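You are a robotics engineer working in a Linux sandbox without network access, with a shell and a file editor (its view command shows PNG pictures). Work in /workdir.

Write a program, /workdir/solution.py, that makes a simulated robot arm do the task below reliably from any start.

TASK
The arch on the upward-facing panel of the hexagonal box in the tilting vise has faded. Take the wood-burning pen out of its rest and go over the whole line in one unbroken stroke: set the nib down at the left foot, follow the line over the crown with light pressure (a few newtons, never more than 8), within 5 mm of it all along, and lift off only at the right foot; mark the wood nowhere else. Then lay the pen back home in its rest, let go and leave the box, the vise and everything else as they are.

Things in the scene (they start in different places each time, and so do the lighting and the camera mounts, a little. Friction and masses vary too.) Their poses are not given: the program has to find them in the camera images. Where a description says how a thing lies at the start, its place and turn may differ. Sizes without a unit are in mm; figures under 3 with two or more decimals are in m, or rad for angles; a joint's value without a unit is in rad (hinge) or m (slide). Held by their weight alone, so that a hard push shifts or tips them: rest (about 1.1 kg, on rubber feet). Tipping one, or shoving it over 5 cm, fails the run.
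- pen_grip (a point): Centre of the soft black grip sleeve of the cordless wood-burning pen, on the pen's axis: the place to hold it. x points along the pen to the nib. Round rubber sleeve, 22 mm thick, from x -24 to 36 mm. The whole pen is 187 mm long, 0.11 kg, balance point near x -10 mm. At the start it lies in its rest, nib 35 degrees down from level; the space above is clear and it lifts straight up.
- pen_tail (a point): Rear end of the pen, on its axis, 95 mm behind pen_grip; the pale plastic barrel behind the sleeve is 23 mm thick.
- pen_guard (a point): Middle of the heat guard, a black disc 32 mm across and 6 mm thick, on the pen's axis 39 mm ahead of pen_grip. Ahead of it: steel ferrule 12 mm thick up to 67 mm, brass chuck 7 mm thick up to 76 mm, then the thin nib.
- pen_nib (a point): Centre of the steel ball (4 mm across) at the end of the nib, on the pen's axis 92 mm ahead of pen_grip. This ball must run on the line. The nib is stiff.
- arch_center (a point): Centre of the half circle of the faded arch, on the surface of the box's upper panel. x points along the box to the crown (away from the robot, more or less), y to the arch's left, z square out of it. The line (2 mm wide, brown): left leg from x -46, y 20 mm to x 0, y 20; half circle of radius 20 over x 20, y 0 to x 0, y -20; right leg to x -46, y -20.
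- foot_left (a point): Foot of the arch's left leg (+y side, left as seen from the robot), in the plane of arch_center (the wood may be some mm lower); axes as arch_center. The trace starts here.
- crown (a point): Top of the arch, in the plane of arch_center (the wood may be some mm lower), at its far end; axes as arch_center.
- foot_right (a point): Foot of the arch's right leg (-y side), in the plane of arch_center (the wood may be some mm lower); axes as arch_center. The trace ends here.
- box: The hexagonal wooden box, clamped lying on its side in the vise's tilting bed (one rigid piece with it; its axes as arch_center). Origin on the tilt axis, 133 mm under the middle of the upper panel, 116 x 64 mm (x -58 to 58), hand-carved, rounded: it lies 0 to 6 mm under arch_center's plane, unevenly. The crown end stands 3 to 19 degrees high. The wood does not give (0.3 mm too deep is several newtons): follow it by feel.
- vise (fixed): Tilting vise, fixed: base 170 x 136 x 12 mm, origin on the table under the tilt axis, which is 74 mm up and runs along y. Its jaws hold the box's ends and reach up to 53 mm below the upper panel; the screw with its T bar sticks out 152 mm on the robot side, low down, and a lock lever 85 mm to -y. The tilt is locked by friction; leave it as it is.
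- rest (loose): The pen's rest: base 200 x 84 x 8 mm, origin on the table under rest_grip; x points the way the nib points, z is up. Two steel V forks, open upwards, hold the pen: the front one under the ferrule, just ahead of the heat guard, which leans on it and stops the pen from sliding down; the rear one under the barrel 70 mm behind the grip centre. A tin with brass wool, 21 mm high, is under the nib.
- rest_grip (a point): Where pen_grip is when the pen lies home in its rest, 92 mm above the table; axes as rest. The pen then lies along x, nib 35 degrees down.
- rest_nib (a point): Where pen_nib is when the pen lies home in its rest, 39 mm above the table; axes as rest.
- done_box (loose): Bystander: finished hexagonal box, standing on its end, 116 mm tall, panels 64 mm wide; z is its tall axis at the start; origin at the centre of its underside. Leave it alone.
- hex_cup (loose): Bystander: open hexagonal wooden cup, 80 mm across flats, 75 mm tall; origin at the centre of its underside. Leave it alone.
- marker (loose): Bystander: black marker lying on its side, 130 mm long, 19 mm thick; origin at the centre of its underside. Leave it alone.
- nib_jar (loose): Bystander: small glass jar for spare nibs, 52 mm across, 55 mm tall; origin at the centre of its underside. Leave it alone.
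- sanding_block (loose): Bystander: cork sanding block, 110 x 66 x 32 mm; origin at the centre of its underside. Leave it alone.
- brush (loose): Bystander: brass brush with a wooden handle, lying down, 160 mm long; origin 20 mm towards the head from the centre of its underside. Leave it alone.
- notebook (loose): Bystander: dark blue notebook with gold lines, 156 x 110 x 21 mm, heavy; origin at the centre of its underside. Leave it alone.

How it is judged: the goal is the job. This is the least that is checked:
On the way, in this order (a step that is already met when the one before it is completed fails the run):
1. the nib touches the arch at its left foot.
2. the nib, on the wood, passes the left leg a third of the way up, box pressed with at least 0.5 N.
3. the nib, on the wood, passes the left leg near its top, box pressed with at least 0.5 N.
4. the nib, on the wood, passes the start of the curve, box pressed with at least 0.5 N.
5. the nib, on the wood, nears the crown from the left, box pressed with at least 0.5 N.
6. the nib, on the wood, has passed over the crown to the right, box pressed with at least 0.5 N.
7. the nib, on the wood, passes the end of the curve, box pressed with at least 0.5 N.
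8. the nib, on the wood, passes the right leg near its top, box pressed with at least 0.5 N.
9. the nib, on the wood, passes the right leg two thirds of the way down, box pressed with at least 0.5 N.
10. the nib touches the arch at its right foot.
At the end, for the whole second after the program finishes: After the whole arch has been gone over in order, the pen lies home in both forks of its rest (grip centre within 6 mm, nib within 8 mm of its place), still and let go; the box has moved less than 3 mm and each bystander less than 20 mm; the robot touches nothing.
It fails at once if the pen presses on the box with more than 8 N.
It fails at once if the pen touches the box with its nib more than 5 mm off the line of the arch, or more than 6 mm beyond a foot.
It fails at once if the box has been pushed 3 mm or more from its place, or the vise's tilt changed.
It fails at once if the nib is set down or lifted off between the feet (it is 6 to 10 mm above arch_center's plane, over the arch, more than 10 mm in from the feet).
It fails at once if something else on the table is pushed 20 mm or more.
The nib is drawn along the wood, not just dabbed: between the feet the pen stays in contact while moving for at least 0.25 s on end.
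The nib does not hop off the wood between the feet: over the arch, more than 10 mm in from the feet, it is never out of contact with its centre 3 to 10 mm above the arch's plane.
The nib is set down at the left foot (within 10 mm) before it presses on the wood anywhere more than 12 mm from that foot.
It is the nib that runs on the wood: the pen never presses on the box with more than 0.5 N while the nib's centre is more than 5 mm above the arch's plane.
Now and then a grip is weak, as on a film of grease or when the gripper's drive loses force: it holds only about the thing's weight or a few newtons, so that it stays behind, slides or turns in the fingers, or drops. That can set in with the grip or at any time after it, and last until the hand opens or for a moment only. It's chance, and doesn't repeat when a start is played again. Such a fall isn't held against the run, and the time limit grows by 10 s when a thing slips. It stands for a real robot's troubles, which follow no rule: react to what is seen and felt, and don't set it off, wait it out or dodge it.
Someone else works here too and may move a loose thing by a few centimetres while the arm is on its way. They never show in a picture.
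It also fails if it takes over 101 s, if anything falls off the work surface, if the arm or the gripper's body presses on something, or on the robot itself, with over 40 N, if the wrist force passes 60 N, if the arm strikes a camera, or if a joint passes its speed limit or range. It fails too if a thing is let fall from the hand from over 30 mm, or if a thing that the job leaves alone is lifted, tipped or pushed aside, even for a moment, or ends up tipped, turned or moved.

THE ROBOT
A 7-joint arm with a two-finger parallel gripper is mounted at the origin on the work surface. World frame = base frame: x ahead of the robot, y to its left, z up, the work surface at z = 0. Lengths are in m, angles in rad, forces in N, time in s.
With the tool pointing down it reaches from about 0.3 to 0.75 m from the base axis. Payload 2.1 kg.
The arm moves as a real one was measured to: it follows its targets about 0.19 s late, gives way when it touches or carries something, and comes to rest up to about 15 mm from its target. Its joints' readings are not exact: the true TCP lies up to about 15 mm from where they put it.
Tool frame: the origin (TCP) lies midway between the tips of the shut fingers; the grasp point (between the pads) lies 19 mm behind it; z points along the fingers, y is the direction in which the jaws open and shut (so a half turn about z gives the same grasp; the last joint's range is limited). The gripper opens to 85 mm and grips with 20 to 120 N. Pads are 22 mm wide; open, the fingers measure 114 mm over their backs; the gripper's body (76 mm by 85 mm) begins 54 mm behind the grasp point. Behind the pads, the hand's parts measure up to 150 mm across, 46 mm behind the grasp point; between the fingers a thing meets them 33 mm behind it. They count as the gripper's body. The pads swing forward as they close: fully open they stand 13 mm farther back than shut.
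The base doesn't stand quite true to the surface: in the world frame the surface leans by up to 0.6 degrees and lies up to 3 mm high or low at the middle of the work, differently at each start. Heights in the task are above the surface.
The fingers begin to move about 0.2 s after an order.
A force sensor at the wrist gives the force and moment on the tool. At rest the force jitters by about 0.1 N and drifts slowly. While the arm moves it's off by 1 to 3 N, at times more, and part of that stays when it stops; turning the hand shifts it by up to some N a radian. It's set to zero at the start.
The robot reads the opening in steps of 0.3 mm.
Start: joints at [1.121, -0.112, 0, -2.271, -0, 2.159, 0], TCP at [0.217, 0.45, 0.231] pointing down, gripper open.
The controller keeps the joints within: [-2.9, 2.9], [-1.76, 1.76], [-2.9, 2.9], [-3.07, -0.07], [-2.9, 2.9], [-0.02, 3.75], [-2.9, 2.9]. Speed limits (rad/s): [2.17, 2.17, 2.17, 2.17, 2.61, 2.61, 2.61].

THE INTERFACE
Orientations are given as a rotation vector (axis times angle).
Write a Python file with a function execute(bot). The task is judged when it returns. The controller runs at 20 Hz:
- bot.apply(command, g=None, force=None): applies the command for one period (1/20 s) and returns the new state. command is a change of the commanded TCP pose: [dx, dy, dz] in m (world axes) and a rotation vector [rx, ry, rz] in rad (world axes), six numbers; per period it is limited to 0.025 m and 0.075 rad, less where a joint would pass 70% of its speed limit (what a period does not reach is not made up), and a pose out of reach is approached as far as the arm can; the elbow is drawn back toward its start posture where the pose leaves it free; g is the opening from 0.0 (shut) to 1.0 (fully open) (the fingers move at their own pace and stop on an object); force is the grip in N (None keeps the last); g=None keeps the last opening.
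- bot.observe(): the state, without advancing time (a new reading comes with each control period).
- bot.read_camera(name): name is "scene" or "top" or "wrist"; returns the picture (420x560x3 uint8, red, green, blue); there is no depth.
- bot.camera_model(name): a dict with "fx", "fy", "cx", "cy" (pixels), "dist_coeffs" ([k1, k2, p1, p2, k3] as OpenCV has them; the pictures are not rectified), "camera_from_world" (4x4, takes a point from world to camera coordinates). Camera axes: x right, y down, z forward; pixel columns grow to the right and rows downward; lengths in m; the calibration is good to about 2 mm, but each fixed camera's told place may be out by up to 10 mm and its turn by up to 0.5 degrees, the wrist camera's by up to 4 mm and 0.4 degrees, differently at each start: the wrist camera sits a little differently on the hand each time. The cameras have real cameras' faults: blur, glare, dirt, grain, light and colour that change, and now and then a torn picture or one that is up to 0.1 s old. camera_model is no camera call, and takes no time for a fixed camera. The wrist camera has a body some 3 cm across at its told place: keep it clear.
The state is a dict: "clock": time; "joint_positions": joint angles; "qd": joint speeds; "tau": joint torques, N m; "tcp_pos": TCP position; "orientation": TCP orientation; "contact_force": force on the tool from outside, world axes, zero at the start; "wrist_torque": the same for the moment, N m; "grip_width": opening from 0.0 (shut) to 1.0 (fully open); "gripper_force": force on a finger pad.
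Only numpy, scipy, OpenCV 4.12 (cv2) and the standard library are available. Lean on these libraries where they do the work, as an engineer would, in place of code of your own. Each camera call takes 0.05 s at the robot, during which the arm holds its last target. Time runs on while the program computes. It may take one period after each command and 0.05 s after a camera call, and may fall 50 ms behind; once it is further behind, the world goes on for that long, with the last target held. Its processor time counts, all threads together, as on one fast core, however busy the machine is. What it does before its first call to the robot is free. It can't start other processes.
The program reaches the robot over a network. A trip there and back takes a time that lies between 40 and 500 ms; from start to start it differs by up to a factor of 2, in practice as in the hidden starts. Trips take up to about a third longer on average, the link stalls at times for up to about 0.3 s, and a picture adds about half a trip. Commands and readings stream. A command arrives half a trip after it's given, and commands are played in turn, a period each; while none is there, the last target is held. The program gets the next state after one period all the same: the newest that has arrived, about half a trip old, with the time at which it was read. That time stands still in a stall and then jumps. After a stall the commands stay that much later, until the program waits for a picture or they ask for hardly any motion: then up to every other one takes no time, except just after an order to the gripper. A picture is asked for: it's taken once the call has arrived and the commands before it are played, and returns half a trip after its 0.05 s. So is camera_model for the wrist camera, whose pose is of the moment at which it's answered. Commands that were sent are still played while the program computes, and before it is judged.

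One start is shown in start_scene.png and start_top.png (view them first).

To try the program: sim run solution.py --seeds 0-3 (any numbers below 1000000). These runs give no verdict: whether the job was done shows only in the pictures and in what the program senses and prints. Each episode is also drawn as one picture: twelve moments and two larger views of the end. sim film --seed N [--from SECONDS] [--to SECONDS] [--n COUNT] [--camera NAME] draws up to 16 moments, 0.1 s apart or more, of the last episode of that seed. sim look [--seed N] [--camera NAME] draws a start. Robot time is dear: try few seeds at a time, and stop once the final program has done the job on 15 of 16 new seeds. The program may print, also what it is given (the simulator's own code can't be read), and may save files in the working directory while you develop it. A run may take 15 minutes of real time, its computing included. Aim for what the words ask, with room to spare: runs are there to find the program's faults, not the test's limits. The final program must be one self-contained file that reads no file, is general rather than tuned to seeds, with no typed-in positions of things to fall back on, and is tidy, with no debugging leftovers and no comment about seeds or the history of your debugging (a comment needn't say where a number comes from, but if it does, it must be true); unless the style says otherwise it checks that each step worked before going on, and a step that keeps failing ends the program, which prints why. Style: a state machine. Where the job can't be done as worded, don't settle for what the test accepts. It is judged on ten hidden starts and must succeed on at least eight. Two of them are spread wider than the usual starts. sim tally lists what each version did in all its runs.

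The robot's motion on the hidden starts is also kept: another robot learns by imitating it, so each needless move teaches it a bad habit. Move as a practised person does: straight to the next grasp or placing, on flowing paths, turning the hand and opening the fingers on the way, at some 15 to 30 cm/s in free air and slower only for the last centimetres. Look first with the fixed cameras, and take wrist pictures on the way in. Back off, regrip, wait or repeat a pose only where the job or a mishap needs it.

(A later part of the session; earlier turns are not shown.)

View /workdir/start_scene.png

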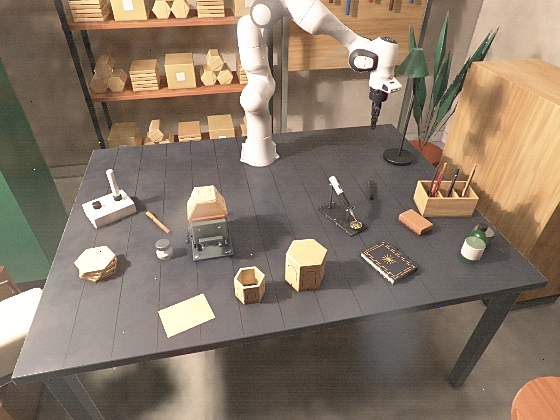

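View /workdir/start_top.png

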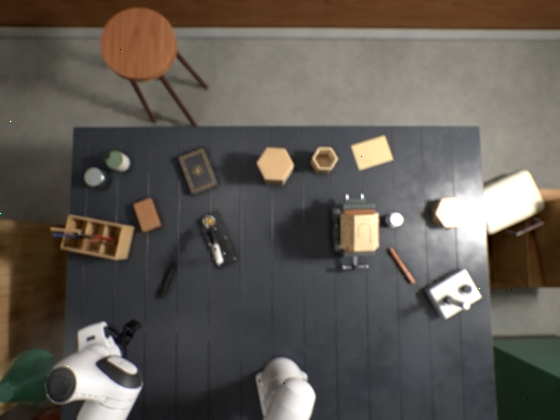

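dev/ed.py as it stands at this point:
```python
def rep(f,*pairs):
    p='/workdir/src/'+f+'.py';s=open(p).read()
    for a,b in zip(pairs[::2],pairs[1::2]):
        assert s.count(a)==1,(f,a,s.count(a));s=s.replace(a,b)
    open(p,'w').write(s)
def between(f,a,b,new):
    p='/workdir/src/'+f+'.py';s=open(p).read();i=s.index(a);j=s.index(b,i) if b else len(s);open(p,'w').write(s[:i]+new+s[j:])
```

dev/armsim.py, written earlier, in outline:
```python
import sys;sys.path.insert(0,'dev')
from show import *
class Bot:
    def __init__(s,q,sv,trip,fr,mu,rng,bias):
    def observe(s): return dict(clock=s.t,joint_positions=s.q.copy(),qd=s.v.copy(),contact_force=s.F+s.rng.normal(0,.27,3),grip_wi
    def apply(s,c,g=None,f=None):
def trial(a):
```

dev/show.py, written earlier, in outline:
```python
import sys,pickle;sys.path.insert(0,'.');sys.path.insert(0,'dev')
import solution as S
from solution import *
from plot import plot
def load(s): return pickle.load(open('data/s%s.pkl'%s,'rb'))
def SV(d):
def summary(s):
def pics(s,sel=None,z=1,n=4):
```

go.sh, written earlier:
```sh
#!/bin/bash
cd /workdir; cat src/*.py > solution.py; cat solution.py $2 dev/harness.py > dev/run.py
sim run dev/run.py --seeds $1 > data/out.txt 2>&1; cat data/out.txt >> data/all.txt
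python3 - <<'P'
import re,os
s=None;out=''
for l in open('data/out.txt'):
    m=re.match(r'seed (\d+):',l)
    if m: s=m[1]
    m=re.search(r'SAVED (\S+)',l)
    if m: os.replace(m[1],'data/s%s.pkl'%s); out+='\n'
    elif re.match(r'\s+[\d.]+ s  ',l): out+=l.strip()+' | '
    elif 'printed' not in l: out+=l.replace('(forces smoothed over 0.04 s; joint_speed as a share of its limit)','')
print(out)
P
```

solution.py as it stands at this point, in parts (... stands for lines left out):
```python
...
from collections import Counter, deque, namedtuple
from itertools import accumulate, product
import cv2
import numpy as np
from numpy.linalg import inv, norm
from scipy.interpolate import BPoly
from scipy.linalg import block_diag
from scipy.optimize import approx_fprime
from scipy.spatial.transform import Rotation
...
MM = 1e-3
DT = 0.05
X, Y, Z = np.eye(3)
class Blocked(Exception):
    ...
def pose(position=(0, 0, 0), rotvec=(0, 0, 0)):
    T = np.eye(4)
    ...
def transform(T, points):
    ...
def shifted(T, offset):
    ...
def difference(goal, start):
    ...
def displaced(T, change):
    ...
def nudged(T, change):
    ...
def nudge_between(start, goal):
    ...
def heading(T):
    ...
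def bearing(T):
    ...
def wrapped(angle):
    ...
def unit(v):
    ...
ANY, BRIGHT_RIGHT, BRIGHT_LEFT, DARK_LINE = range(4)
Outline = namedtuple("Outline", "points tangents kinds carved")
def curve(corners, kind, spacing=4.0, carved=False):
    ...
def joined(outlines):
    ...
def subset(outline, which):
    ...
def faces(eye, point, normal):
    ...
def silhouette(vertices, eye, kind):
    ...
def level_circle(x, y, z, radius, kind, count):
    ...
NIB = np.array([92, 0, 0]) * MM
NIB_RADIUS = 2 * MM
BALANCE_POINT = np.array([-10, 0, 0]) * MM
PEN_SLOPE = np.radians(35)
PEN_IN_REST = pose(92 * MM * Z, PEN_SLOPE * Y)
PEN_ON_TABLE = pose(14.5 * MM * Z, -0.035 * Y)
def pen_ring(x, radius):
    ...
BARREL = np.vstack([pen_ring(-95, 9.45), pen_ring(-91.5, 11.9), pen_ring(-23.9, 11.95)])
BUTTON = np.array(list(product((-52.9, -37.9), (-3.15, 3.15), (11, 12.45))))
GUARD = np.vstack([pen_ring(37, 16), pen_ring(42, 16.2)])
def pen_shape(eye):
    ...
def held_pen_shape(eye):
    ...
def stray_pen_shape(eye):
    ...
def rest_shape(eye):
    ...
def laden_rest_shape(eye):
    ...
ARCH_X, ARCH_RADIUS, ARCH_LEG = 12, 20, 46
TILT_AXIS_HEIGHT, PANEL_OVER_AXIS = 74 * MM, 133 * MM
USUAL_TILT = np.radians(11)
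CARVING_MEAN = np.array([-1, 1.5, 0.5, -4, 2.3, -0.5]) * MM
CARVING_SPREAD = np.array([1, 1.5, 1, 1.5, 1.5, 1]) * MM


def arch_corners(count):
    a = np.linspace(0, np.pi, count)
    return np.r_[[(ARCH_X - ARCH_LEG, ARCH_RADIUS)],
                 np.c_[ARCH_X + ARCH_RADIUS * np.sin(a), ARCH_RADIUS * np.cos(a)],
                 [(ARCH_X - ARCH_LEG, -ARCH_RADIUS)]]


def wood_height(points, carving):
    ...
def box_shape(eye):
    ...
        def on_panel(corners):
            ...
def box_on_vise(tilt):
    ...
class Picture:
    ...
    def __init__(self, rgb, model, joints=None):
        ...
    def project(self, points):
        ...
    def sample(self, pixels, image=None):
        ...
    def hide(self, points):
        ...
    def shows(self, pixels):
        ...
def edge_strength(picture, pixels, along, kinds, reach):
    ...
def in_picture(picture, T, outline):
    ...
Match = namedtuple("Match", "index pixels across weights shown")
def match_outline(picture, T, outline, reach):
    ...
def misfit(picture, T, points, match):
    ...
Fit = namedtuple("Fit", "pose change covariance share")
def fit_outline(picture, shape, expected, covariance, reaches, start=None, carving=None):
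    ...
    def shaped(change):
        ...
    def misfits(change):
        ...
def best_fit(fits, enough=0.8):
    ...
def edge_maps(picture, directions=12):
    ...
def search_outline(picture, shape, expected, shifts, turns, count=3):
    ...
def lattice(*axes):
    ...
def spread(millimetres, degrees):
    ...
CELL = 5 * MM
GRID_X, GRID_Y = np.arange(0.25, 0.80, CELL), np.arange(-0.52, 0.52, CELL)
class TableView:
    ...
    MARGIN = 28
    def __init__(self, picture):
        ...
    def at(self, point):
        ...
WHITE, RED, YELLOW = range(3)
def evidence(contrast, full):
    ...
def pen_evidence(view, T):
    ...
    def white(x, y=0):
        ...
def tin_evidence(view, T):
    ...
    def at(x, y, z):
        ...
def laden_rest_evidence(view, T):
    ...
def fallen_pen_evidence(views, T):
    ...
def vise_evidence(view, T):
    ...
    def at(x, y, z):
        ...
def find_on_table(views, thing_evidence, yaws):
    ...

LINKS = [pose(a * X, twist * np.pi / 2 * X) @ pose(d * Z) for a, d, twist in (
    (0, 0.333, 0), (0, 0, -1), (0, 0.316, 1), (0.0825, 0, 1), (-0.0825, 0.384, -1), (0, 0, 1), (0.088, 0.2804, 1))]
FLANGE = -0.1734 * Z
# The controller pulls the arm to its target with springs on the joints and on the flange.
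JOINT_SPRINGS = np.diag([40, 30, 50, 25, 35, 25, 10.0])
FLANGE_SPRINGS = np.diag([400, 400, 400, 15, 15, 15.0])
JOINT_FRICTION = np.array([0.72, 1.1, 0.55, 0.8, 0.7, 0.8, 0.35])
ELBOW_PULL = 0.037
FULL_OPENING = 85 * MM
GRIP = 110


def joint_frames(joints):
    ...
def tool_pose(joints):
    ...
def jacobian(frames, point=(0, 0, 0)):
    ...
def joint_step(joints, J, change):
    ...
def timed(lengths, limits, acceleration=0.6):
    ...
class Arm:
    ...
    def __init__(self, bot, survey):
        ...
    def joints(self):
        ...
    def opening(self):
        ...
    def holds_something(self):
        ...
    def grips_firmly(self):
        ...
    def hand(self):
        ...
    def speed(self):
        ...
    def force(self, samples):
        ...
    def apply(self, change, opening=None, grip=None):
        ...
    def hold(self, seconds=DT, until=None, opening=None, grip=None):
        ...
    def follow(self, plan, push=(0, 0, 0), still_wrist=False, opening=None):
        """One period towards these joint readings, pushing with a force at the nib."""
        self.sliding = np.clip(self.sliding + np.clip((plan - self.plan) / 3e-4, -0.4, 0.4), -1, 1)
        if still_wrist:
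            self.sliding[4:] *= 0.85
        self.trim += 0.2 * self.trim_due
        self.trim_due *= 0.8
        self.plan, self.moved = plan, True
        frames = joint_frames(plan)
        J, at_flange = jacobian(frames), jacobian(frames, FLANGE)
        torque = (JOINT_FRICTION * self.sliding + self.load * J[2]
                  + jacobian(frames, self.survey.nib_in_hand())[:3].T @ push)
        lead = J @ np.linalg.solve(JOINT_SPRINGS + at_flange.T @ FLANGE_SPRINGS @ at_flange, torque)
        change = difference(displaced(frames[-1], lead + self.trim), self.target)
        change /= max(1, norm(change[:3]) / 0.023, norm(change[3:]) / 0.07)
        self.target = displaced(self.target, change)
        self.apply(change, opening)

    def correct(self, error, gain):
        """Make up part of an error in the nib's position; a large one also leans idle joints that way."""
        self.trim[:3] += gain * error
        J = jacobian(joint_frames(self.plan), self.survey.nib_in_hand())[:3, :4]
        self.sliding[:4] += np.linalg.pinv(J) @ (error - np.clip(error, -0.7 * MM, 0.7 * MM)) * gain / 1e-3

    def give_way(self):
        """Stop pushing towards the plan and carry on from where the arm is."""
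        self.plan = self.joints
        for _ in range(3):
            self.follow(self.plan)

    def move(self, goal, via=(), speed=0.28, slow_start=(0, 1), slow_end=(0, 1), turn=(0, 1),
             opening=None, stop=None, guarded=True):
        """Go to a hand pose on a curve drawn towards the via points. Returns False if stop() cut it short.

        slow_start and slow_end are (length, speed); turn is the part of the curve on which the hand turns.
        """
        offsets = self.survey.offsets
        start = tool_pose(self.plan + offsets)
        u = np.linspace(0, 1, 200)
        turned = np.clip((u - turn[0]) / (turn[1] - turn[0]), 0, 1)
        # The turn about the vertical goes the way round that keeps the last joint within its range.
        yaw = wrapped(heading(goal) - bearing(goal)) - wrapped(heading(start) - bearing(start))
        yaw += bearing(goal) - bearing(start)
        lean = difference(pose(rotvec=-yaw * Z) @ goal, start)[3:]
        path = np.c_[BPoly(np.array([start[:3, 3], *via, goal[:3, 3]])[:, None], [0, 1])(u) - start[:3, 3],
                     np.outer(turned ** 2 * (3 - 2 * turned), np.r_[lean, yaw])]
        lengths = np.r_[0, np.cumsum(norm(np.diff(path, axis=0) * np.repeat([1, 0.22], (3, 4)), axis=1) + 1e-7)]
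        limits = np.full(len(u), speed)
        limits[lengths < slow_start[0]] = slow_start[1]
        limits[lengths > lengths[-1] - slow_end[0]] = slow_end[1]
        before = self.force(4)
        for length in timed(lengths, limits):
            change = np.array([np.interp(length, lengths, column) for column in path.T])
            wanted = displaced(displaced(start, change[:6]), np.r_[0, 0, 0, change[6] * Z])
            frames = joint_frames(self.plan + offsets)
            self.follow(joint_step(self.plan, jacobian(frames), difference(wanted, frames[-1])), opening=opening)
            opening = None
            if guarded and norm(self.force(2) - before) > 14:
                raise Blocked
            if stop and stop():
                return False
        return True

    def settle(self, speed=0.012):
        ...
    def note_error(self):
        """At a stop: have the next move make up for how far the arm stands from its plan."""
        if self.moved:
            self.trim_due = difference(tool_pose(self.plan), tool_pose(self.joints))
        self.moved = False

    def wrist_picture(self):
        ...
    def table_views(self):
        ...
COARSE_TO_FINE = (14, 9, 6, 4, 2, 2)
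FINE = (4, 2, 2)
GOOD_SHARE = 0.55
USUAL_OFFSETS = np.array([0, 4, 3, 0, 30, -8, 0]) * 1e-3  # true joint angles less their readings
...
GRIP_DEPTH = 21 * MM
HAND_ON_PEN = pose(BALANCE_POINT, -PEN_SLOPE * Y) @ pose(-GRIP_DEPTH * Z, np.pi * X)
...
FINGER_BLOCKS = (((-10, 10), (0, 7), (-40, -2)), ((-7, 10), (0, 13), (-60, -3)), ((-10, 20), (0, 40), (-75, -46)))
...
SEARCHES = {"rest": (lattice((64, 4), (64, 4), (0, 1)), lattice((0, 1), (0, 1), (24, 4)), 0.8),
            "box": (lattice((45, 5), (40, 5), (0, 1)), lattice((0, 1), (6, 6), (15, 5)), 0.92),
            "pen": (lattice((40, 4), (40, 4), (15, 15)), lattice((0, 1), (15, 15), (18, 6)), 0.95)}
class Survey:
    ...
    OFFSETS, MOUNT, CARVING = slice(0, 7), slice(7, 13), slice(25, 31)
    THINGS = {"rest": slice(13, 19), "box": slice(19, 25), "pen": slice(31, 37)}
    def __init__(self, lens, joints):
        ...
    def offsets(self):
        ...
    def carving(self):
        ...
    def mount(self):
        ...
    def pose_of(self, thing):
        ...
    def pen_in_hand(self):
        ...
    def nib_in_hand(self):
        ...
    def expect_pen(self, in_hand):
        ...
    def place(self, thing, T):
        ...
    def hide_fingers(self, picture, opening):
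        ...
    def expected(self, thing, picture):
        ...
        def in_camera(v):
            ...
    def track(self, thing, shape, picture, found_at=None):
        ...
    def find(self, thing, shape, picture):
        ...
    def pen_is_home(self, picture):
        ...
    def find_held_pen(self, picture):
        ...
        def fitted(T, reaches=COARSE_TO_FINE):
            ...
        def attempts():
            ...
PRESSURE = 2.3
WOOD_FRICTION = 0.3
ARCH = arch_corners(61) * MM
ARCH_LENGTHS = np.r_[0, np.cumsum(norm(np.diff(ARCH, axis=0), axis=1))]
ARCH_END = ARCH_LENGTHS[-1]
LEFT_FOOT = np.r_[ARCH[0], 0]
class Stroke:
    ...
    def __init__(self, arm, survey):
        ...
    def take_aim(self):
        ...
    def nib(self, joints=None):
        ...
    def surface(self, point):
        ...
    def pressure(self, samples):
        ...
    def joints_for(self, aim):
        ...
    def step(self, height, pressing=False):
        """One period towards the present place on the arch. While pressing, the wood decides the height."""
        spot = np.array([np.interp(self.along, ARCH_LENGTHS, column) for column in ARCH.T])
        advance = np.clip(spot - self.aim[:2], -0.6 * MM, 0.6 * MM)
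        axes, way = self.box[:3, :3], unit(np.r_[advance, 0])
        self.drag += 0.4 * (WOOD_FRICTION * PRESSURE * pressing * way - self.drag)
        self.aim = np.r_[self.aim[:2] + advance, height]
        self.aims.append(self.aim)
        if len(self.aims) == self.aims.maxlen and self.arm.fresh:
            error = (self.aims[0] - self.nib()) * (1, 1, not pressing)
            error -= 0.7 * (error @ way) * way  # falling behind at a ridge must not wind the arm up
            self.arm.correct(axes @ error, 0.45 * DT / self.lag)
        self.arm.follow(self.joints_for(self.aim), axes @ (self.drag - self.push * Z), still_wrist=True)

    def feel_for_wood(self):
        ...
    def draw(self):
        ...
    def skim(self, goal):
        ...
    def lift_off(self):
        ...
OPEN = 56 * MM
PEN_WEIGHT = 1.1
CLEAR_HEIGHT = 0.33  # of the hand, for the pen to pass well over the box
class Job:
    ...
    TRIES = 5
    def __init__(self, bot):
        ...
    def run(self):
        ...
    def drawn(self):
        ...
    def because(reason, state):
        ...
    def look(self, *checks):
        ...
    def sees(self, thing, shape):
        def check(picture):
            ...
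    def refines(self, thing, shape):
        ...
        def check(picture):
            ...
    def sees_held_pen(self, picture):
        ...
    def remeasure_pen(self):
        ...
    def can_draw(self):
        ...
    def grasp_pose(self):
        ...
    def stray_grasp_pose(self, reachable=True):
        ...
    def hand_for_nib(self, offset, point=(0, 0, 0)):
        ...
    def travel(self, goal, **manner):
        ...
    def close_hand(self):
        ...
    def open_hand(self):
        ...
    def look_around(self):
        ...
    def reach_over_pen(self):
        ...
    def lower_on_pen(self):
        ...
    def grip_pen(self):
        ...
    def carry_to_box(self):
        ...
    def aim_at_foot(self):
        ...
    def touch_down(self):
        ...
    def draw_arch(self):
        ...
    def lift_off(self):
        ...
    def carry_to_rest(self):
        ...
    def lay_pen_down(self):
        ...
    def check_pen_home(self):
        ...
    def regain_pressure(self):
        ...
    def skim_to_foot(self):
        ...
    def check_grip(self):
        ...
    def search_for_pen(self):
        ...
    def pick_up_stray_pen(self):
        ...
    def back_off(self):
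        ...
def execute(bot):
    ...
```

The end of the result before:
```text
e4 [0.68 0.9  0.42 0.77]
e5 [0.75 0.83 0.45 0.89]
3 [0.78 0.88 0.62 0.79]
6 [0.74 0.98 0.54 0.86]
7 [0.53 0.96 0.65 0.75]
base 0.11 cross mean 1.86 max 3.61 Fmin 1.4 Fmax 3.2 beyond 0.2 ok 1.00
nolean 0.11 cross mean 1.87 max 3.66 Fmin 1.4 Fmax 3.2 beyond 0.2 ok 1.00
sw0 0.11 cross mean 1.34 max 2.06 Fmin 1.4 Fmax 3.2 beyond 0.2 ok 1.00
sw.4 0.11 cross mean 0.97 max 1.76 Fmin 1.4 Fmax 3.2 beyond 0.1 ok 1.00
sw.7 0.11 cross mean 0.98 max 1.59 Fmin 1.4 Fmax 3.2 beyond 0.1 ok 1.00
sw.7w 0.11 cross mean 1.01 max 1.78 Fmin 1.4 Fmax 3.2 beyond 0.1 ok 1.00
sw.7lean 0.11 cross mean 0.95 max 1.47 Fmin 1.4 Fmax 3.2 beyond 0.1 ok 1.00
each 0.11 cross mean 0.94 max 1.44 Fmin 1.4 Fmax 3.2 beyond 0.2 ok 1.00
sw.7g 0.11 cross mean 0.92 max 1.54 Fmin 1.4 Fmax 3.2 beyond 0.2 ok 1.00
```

```bash
cd /workdir; python3 - <<'E'
import sys;sys.path.insert(0,'dev')
from ed import *
between('e_arm','    def correct(','    def give_way','')
rep('e_arm','0.72, 1.1, 0.55','0.72, 1.0, 0.55',
'''        self.sliding = np.clip(self.sliding + np.clip((plan - self.plan) / 3e-4, -0.4, 0.4), -1, 1)
''','''        change = plan - self.plan
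        # Joints 1 and 3 both swing the arm sideways and a hand pose cannot drive them apart: they count as one.
        swing = 0.7 * self.sliding[0] + 0.2 * np.clip((change[0] + change[2]) / 2e-4, -1, 1)
        self.sliding = np.clip(self.sliding + np.clip(change / 3e-4, -0.4, 0.4), -1, 1)
        self.sliding[[0, 2]] = swing
''',
'        before = self.force(4)\n','        limits = np.minimum(limits, 0.025 + 5 * (lengths[-1] - lengths))\n        before = self.force(4)\n',
'self.trim_due = difference','self.trim_due = 0.7 * difference')
rep('g_job','self.arm.correct(axes @ error, 0.45 * DT / self.lag)','self.arm.trim[:3] += axes @ error * 0.5 * DT / self.lag')
rep('b1_shapes','def arch_corners','def arch_corners')
E
cat src/*.py > solution.py; OMP_NUM_THREADS=1 python3 -c "
import sys;sys.path.insert(0,'dev')
from armsim import *
study([('base','')],(.05,.11,.25,.5))"
cat > dev/inj.py <<'E'

_PLAN=__import__('json').load(open('dev/inj.json'))
def _inject(job,g,f):
    if not hasattr(job,'_p'):
        P=__import__('json').load(open('dev/inj.json')); job._p=P[0]; __import__('json').dump(P[1:]+P[:1],open('dev/inj.json','w')); print('INJ',job._p); job._t=None; job._s=0
    state,delay,width,dur=job._p; t=job.arm.state['clock']
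    if job._t is None and job.visits[getattr(job,state)]: job._t=t
    if job._s==1 and g is not None: job._s=2
    if job._s==0 and job._t is not None and t>job._t+delay: job._s=1; return width/85,20
    if job._s==1 and t>job._t+delay+dur: job._s=2; return 0,GRIP
    return g,f
E
echo '[["draw_arch",10,21.6,0.6],["carry_to_box",1.9,40,0.5]]' > dev/inj.json
dev/go.sh 9 dev/inj.py; dev/go.sh 8 dev/inj.py;  python3 dev/show.py 8 9
```

View /workdir/data/m2.png

```text
base 0.05 cross mean 0.80 max 1.48 Fmin 1.4 Fmax 3.3 beyond 0.6 ok 1.00
base 0.11 cross mean 0.91 max 1.56 Fmin 1.4 Fmax 3.4 beyond 0.3 ok 1.00
base 0.25 cross mean 1.11 max 1.80 Fmin 1.5 Fmax 3.5 beyond 0.5 ok 1.00
base 0.5 cross mean 1.25 max 1.58 Fmin 1.4 Fmax 3.4 beyond 0.4 ok 1.00
seed 9: ran (83.61 s, 0.88 s of it while the program computed)
  peaks : {'wrist_N': 4.81, 'joint_speed': 0.35}
0.1 look around | 0.4 reach over pen |     INJ ['draw_arch', 10, 21.6, 0.6]
3.9 lower on pen | 6.3 grip pen | 7.4 carry to box | 10.0 aim at foot | 12.0 touch down | 14.9 draw arch |              the pen has given way in the fingers
25.5 regain pressure |              the grip is too weak to draw with
26.1 skim to foot | 33.8 lift off | 34.3 carry to rest | 36.8 lay pen down | 39.0 check pen home | 40.3 lower on pen | 42.3 grip pen |              the grip is weak
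44.0 grip pen | 44.8 carry to box | 47.5 aim at foot | 49.4 touch down | 52.3 draw arch | 75.3 lift off | 75.8 carry to rest | 78.5 lay pen down | 80.8 check pen home |     Done: the arch is drawn and the pen lies home.

seed 9 drawn, picture: /workdir/pics/film_28_9.png
1 run

seed 8: ran (85.79 s, 2.86 s of it while the program computed)
  peaks : {'wrist_N': 18.15, 'joint_speed': 0.65}
0.1 look around | 0.5 reach over pen |     INJ ['carry_to_box', 1.9, 40, 0.5]
5.2 lower on pen | 7.6 grip pen | 8.7 carry to box |              the grip has given way
11.0 check grip | 12.3 carry to rest | 12.3 check grip |              the pen has left the fingers
12.3 search for pen | 14.3 pick up stray pen |              the hand ran into something
21.0 back off | 22.0 search for pen | 24.9 pick up stray pen | 29.6 carry to rest |              the hand ran into something
30.2 back off | 31.4 check grip | 32.0 carry to rest | 35.8 lay pen down | 38.8 check pen home | 40.4 lower on pen | 42.5 grip pen | 43.6 carry to box | 46.8 aim at foot | 49.0 touch down | 52.4 draw arch | 75.4 lift off | 75.9 carry to rest | 79.6 lay pen down | 82.8 check pen home |     Done: the arch is drawn and the pen lies home.

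seed 8 drawn, picture: /workdir/pics/film_29_8.png
1 run

seed 8 trip 0.11 T 84.1 cal [-0.1  7.3  6.3  6.  30.2 -9.3 -2.9  2.  -1.  -0.6  0.2  0.7 -0.7] carv [-0.8  1.2  0.5 -4.1  2.4 -0.5] tilt 6
    2lad:0.93(5.0) 3lad:0.82(2.2) 4hel:0.85(0.0) 4res:0.92(0.7) 9str:0.61(3.8) 10str:0.81(1.3) 13str:0.83(1.3) 14str:0.79(1.5) 15hel:0.80(0.8) 16hel:0.73(0.5) 16res:0.96(0.5) 17lad:0.94(0.3) 17pen:0.95(1.4) 17res:0.96(0.2) 18lad:0.82(0.4) 19hel:0.86(0.2) 19res:0.95(0.4) 20hel:0.88(0.0) 20box:0.92(5.2) 21hel:0.91(0.0) 21box:0.94(0.6) 22hel:0.82(0.1) 22res:0.97(0.2) 23lad:0.89(0.4) 23pen:0.91(1.5) 23res:0.95(0.4)
    nib [85.   2.6 36.4] [100.9   2.4  10. ] [98.1  6.5 23.7] [85.4  2.7 36.3] [85.5  2.7 36.1] [85.8  2.4 35.8] [85.3  2.7 36.1]
    cross -1.2..1.0  F mid 1.4..3.1 max 3.2 first [-33.7  20.6  -5. ] last [-35.6 -20.2  -4.2] z -5.6..-4.1
seed 9 trip 0.09 T 82.0 cal [ 0.1  6.1  3.6  6.  29.  -5.4 -3.8 -0.1 -0.2  0.1 -0.7  2.5  0.4] carv [-0.4  1.   0.4 -4.5  2.6 -0.4] tilt 16
    2lad:0.94(5.5) 3lad:0.84(1.9) 4hel:0.88(0.1) 4res:0.95(0.6) 5hel:0.90(0.0) 5box:0.95(4.0) 6hel:0.95(0.0) 6box:0.92(0.8) 7hel:0.92(0.0) 8hel:0.93(0.0) 9hel:0.92(0.0) 10hel:0.93(0.0) 11hel:0.93(0.0) 12hel:0.92(0.0) 13hel:0.86(0.0) 13res:0.94(0.4) 14lad:0.92(0.3) 14pen:0.97(1.4) 14res:0.90(0.3) 15lad:0.82(0.4) 16hel:0.86(0.1) 16res:0.95(0.3) 17hel:0.86(0.1) 17res:0.96(0.2) 18hel:0.90(0.0) 18box:0.95(0.2) 19hel:0.93(0.0) 19box:0.90(0.2) 20hel:0.91(0.0) 20res:0.96(0.1) 21lad:0.93(0.3) 21pen:0.97(1.5) 21res:0.93(0.4)
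    nib [85.5 -1.  36. ] [84.8 -0.8 36.7] [85.3 -0.8 36.3] [86.1 -0.8 34.7] [86.  -0.7 34.9] [85.9 -0.6 35.3] [85.5 -0.7 35.9] [85.5 -0.7 35.9] [85.3 -0.6 35.9] [85.4 -0.8 36.2] [85.5 -0.9 34.7] [85.3 -1.1 35.2] [84.7 -0.8 35.9] [85.  -0.8 35.6] [84.9 -0.7 35.9]
    cross -1.1..1.9  F mid -0.3..3.9 max 4.6 first [-34.9  20.   -4.6] last [-36.  -20.1  -4.1] z -5.0..-2.1
```

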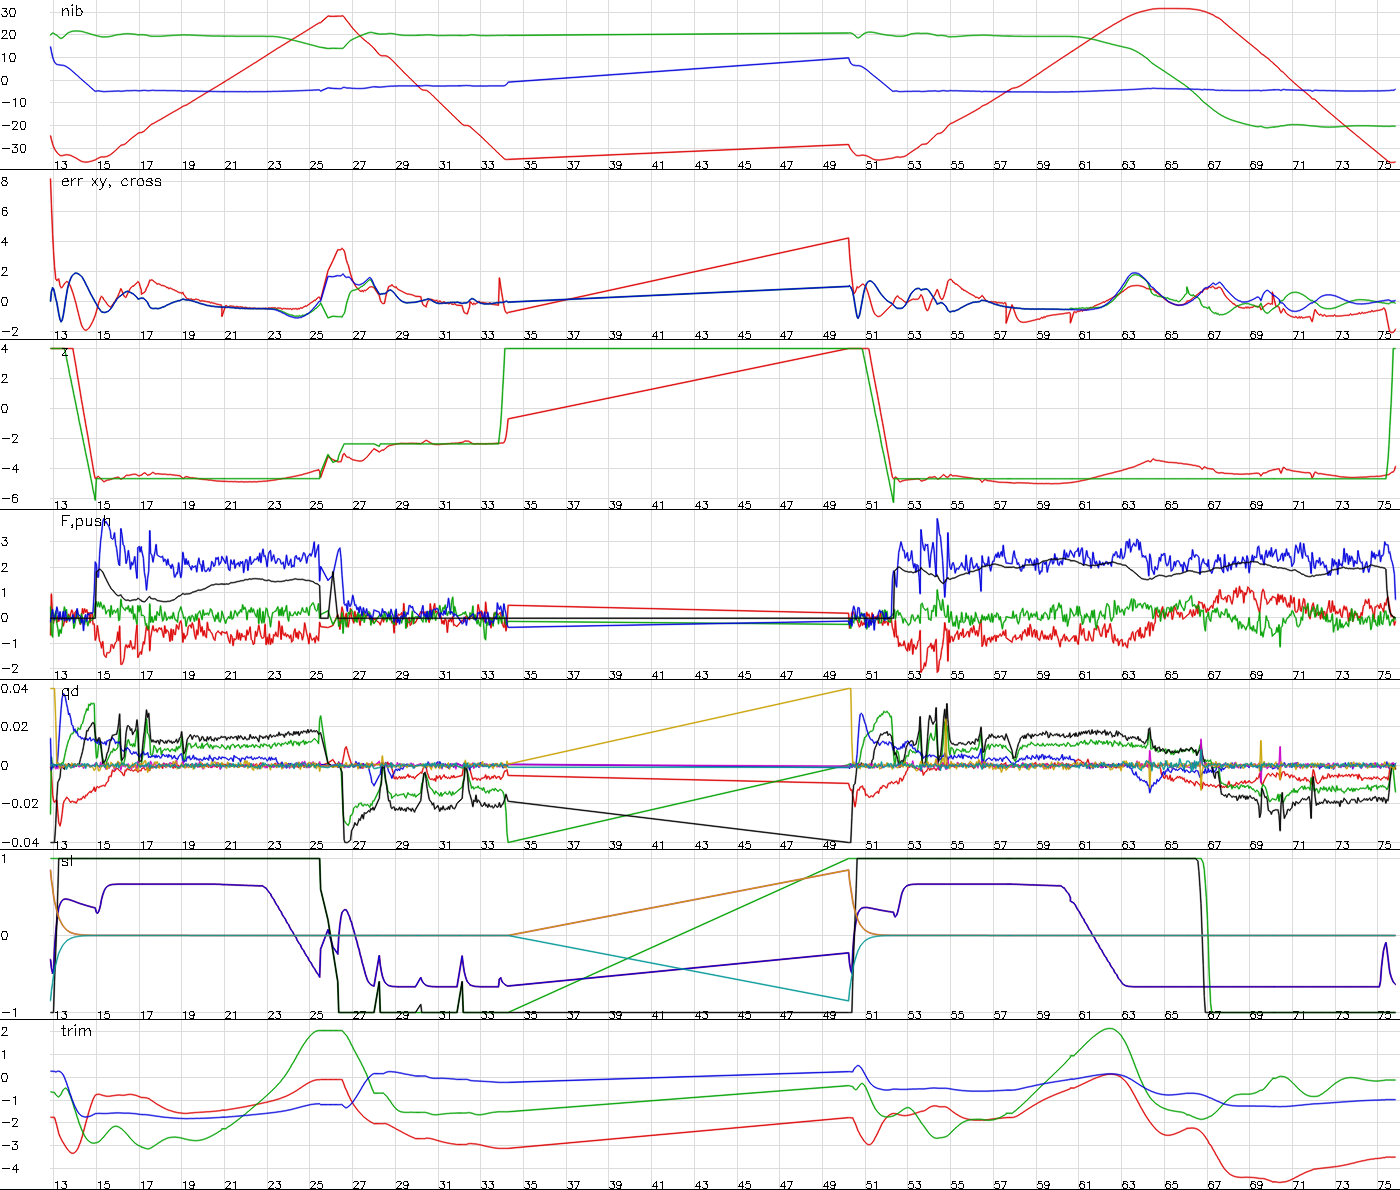

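```bash
cd /workdir; cp data/s8.pkl data/sd8.pkl; python3 -c "
import sys;sys.path.insert(0,'dev')
from show import *
cv2.imwrite('data/m.png',grid(pics(8,(5,6,9,10,13,14,15,16,17)),3));plots(8,10,40)"; sim film --seed 8 --from 10.5 --to 33 --n 16; sim tally | tail -3
```

View /workdir/data/m.png

View /workdir/data/m2.png

```text
picture: /workdir/pics/part_3_8.png
version 8, dev/run.py: 2 runs, on seeds 6-7; peak wrist force 6 N, highest fall 0 mm, largest shift of a thing to be left alone 0 mm
version 9, dev/run.py: 2 runs, on seeds 8-9; peak wrist force 18 N, highest fall 243 mm, largest shift of a thing to be left alone 0 mm
The program as it stands hasn't run.
```

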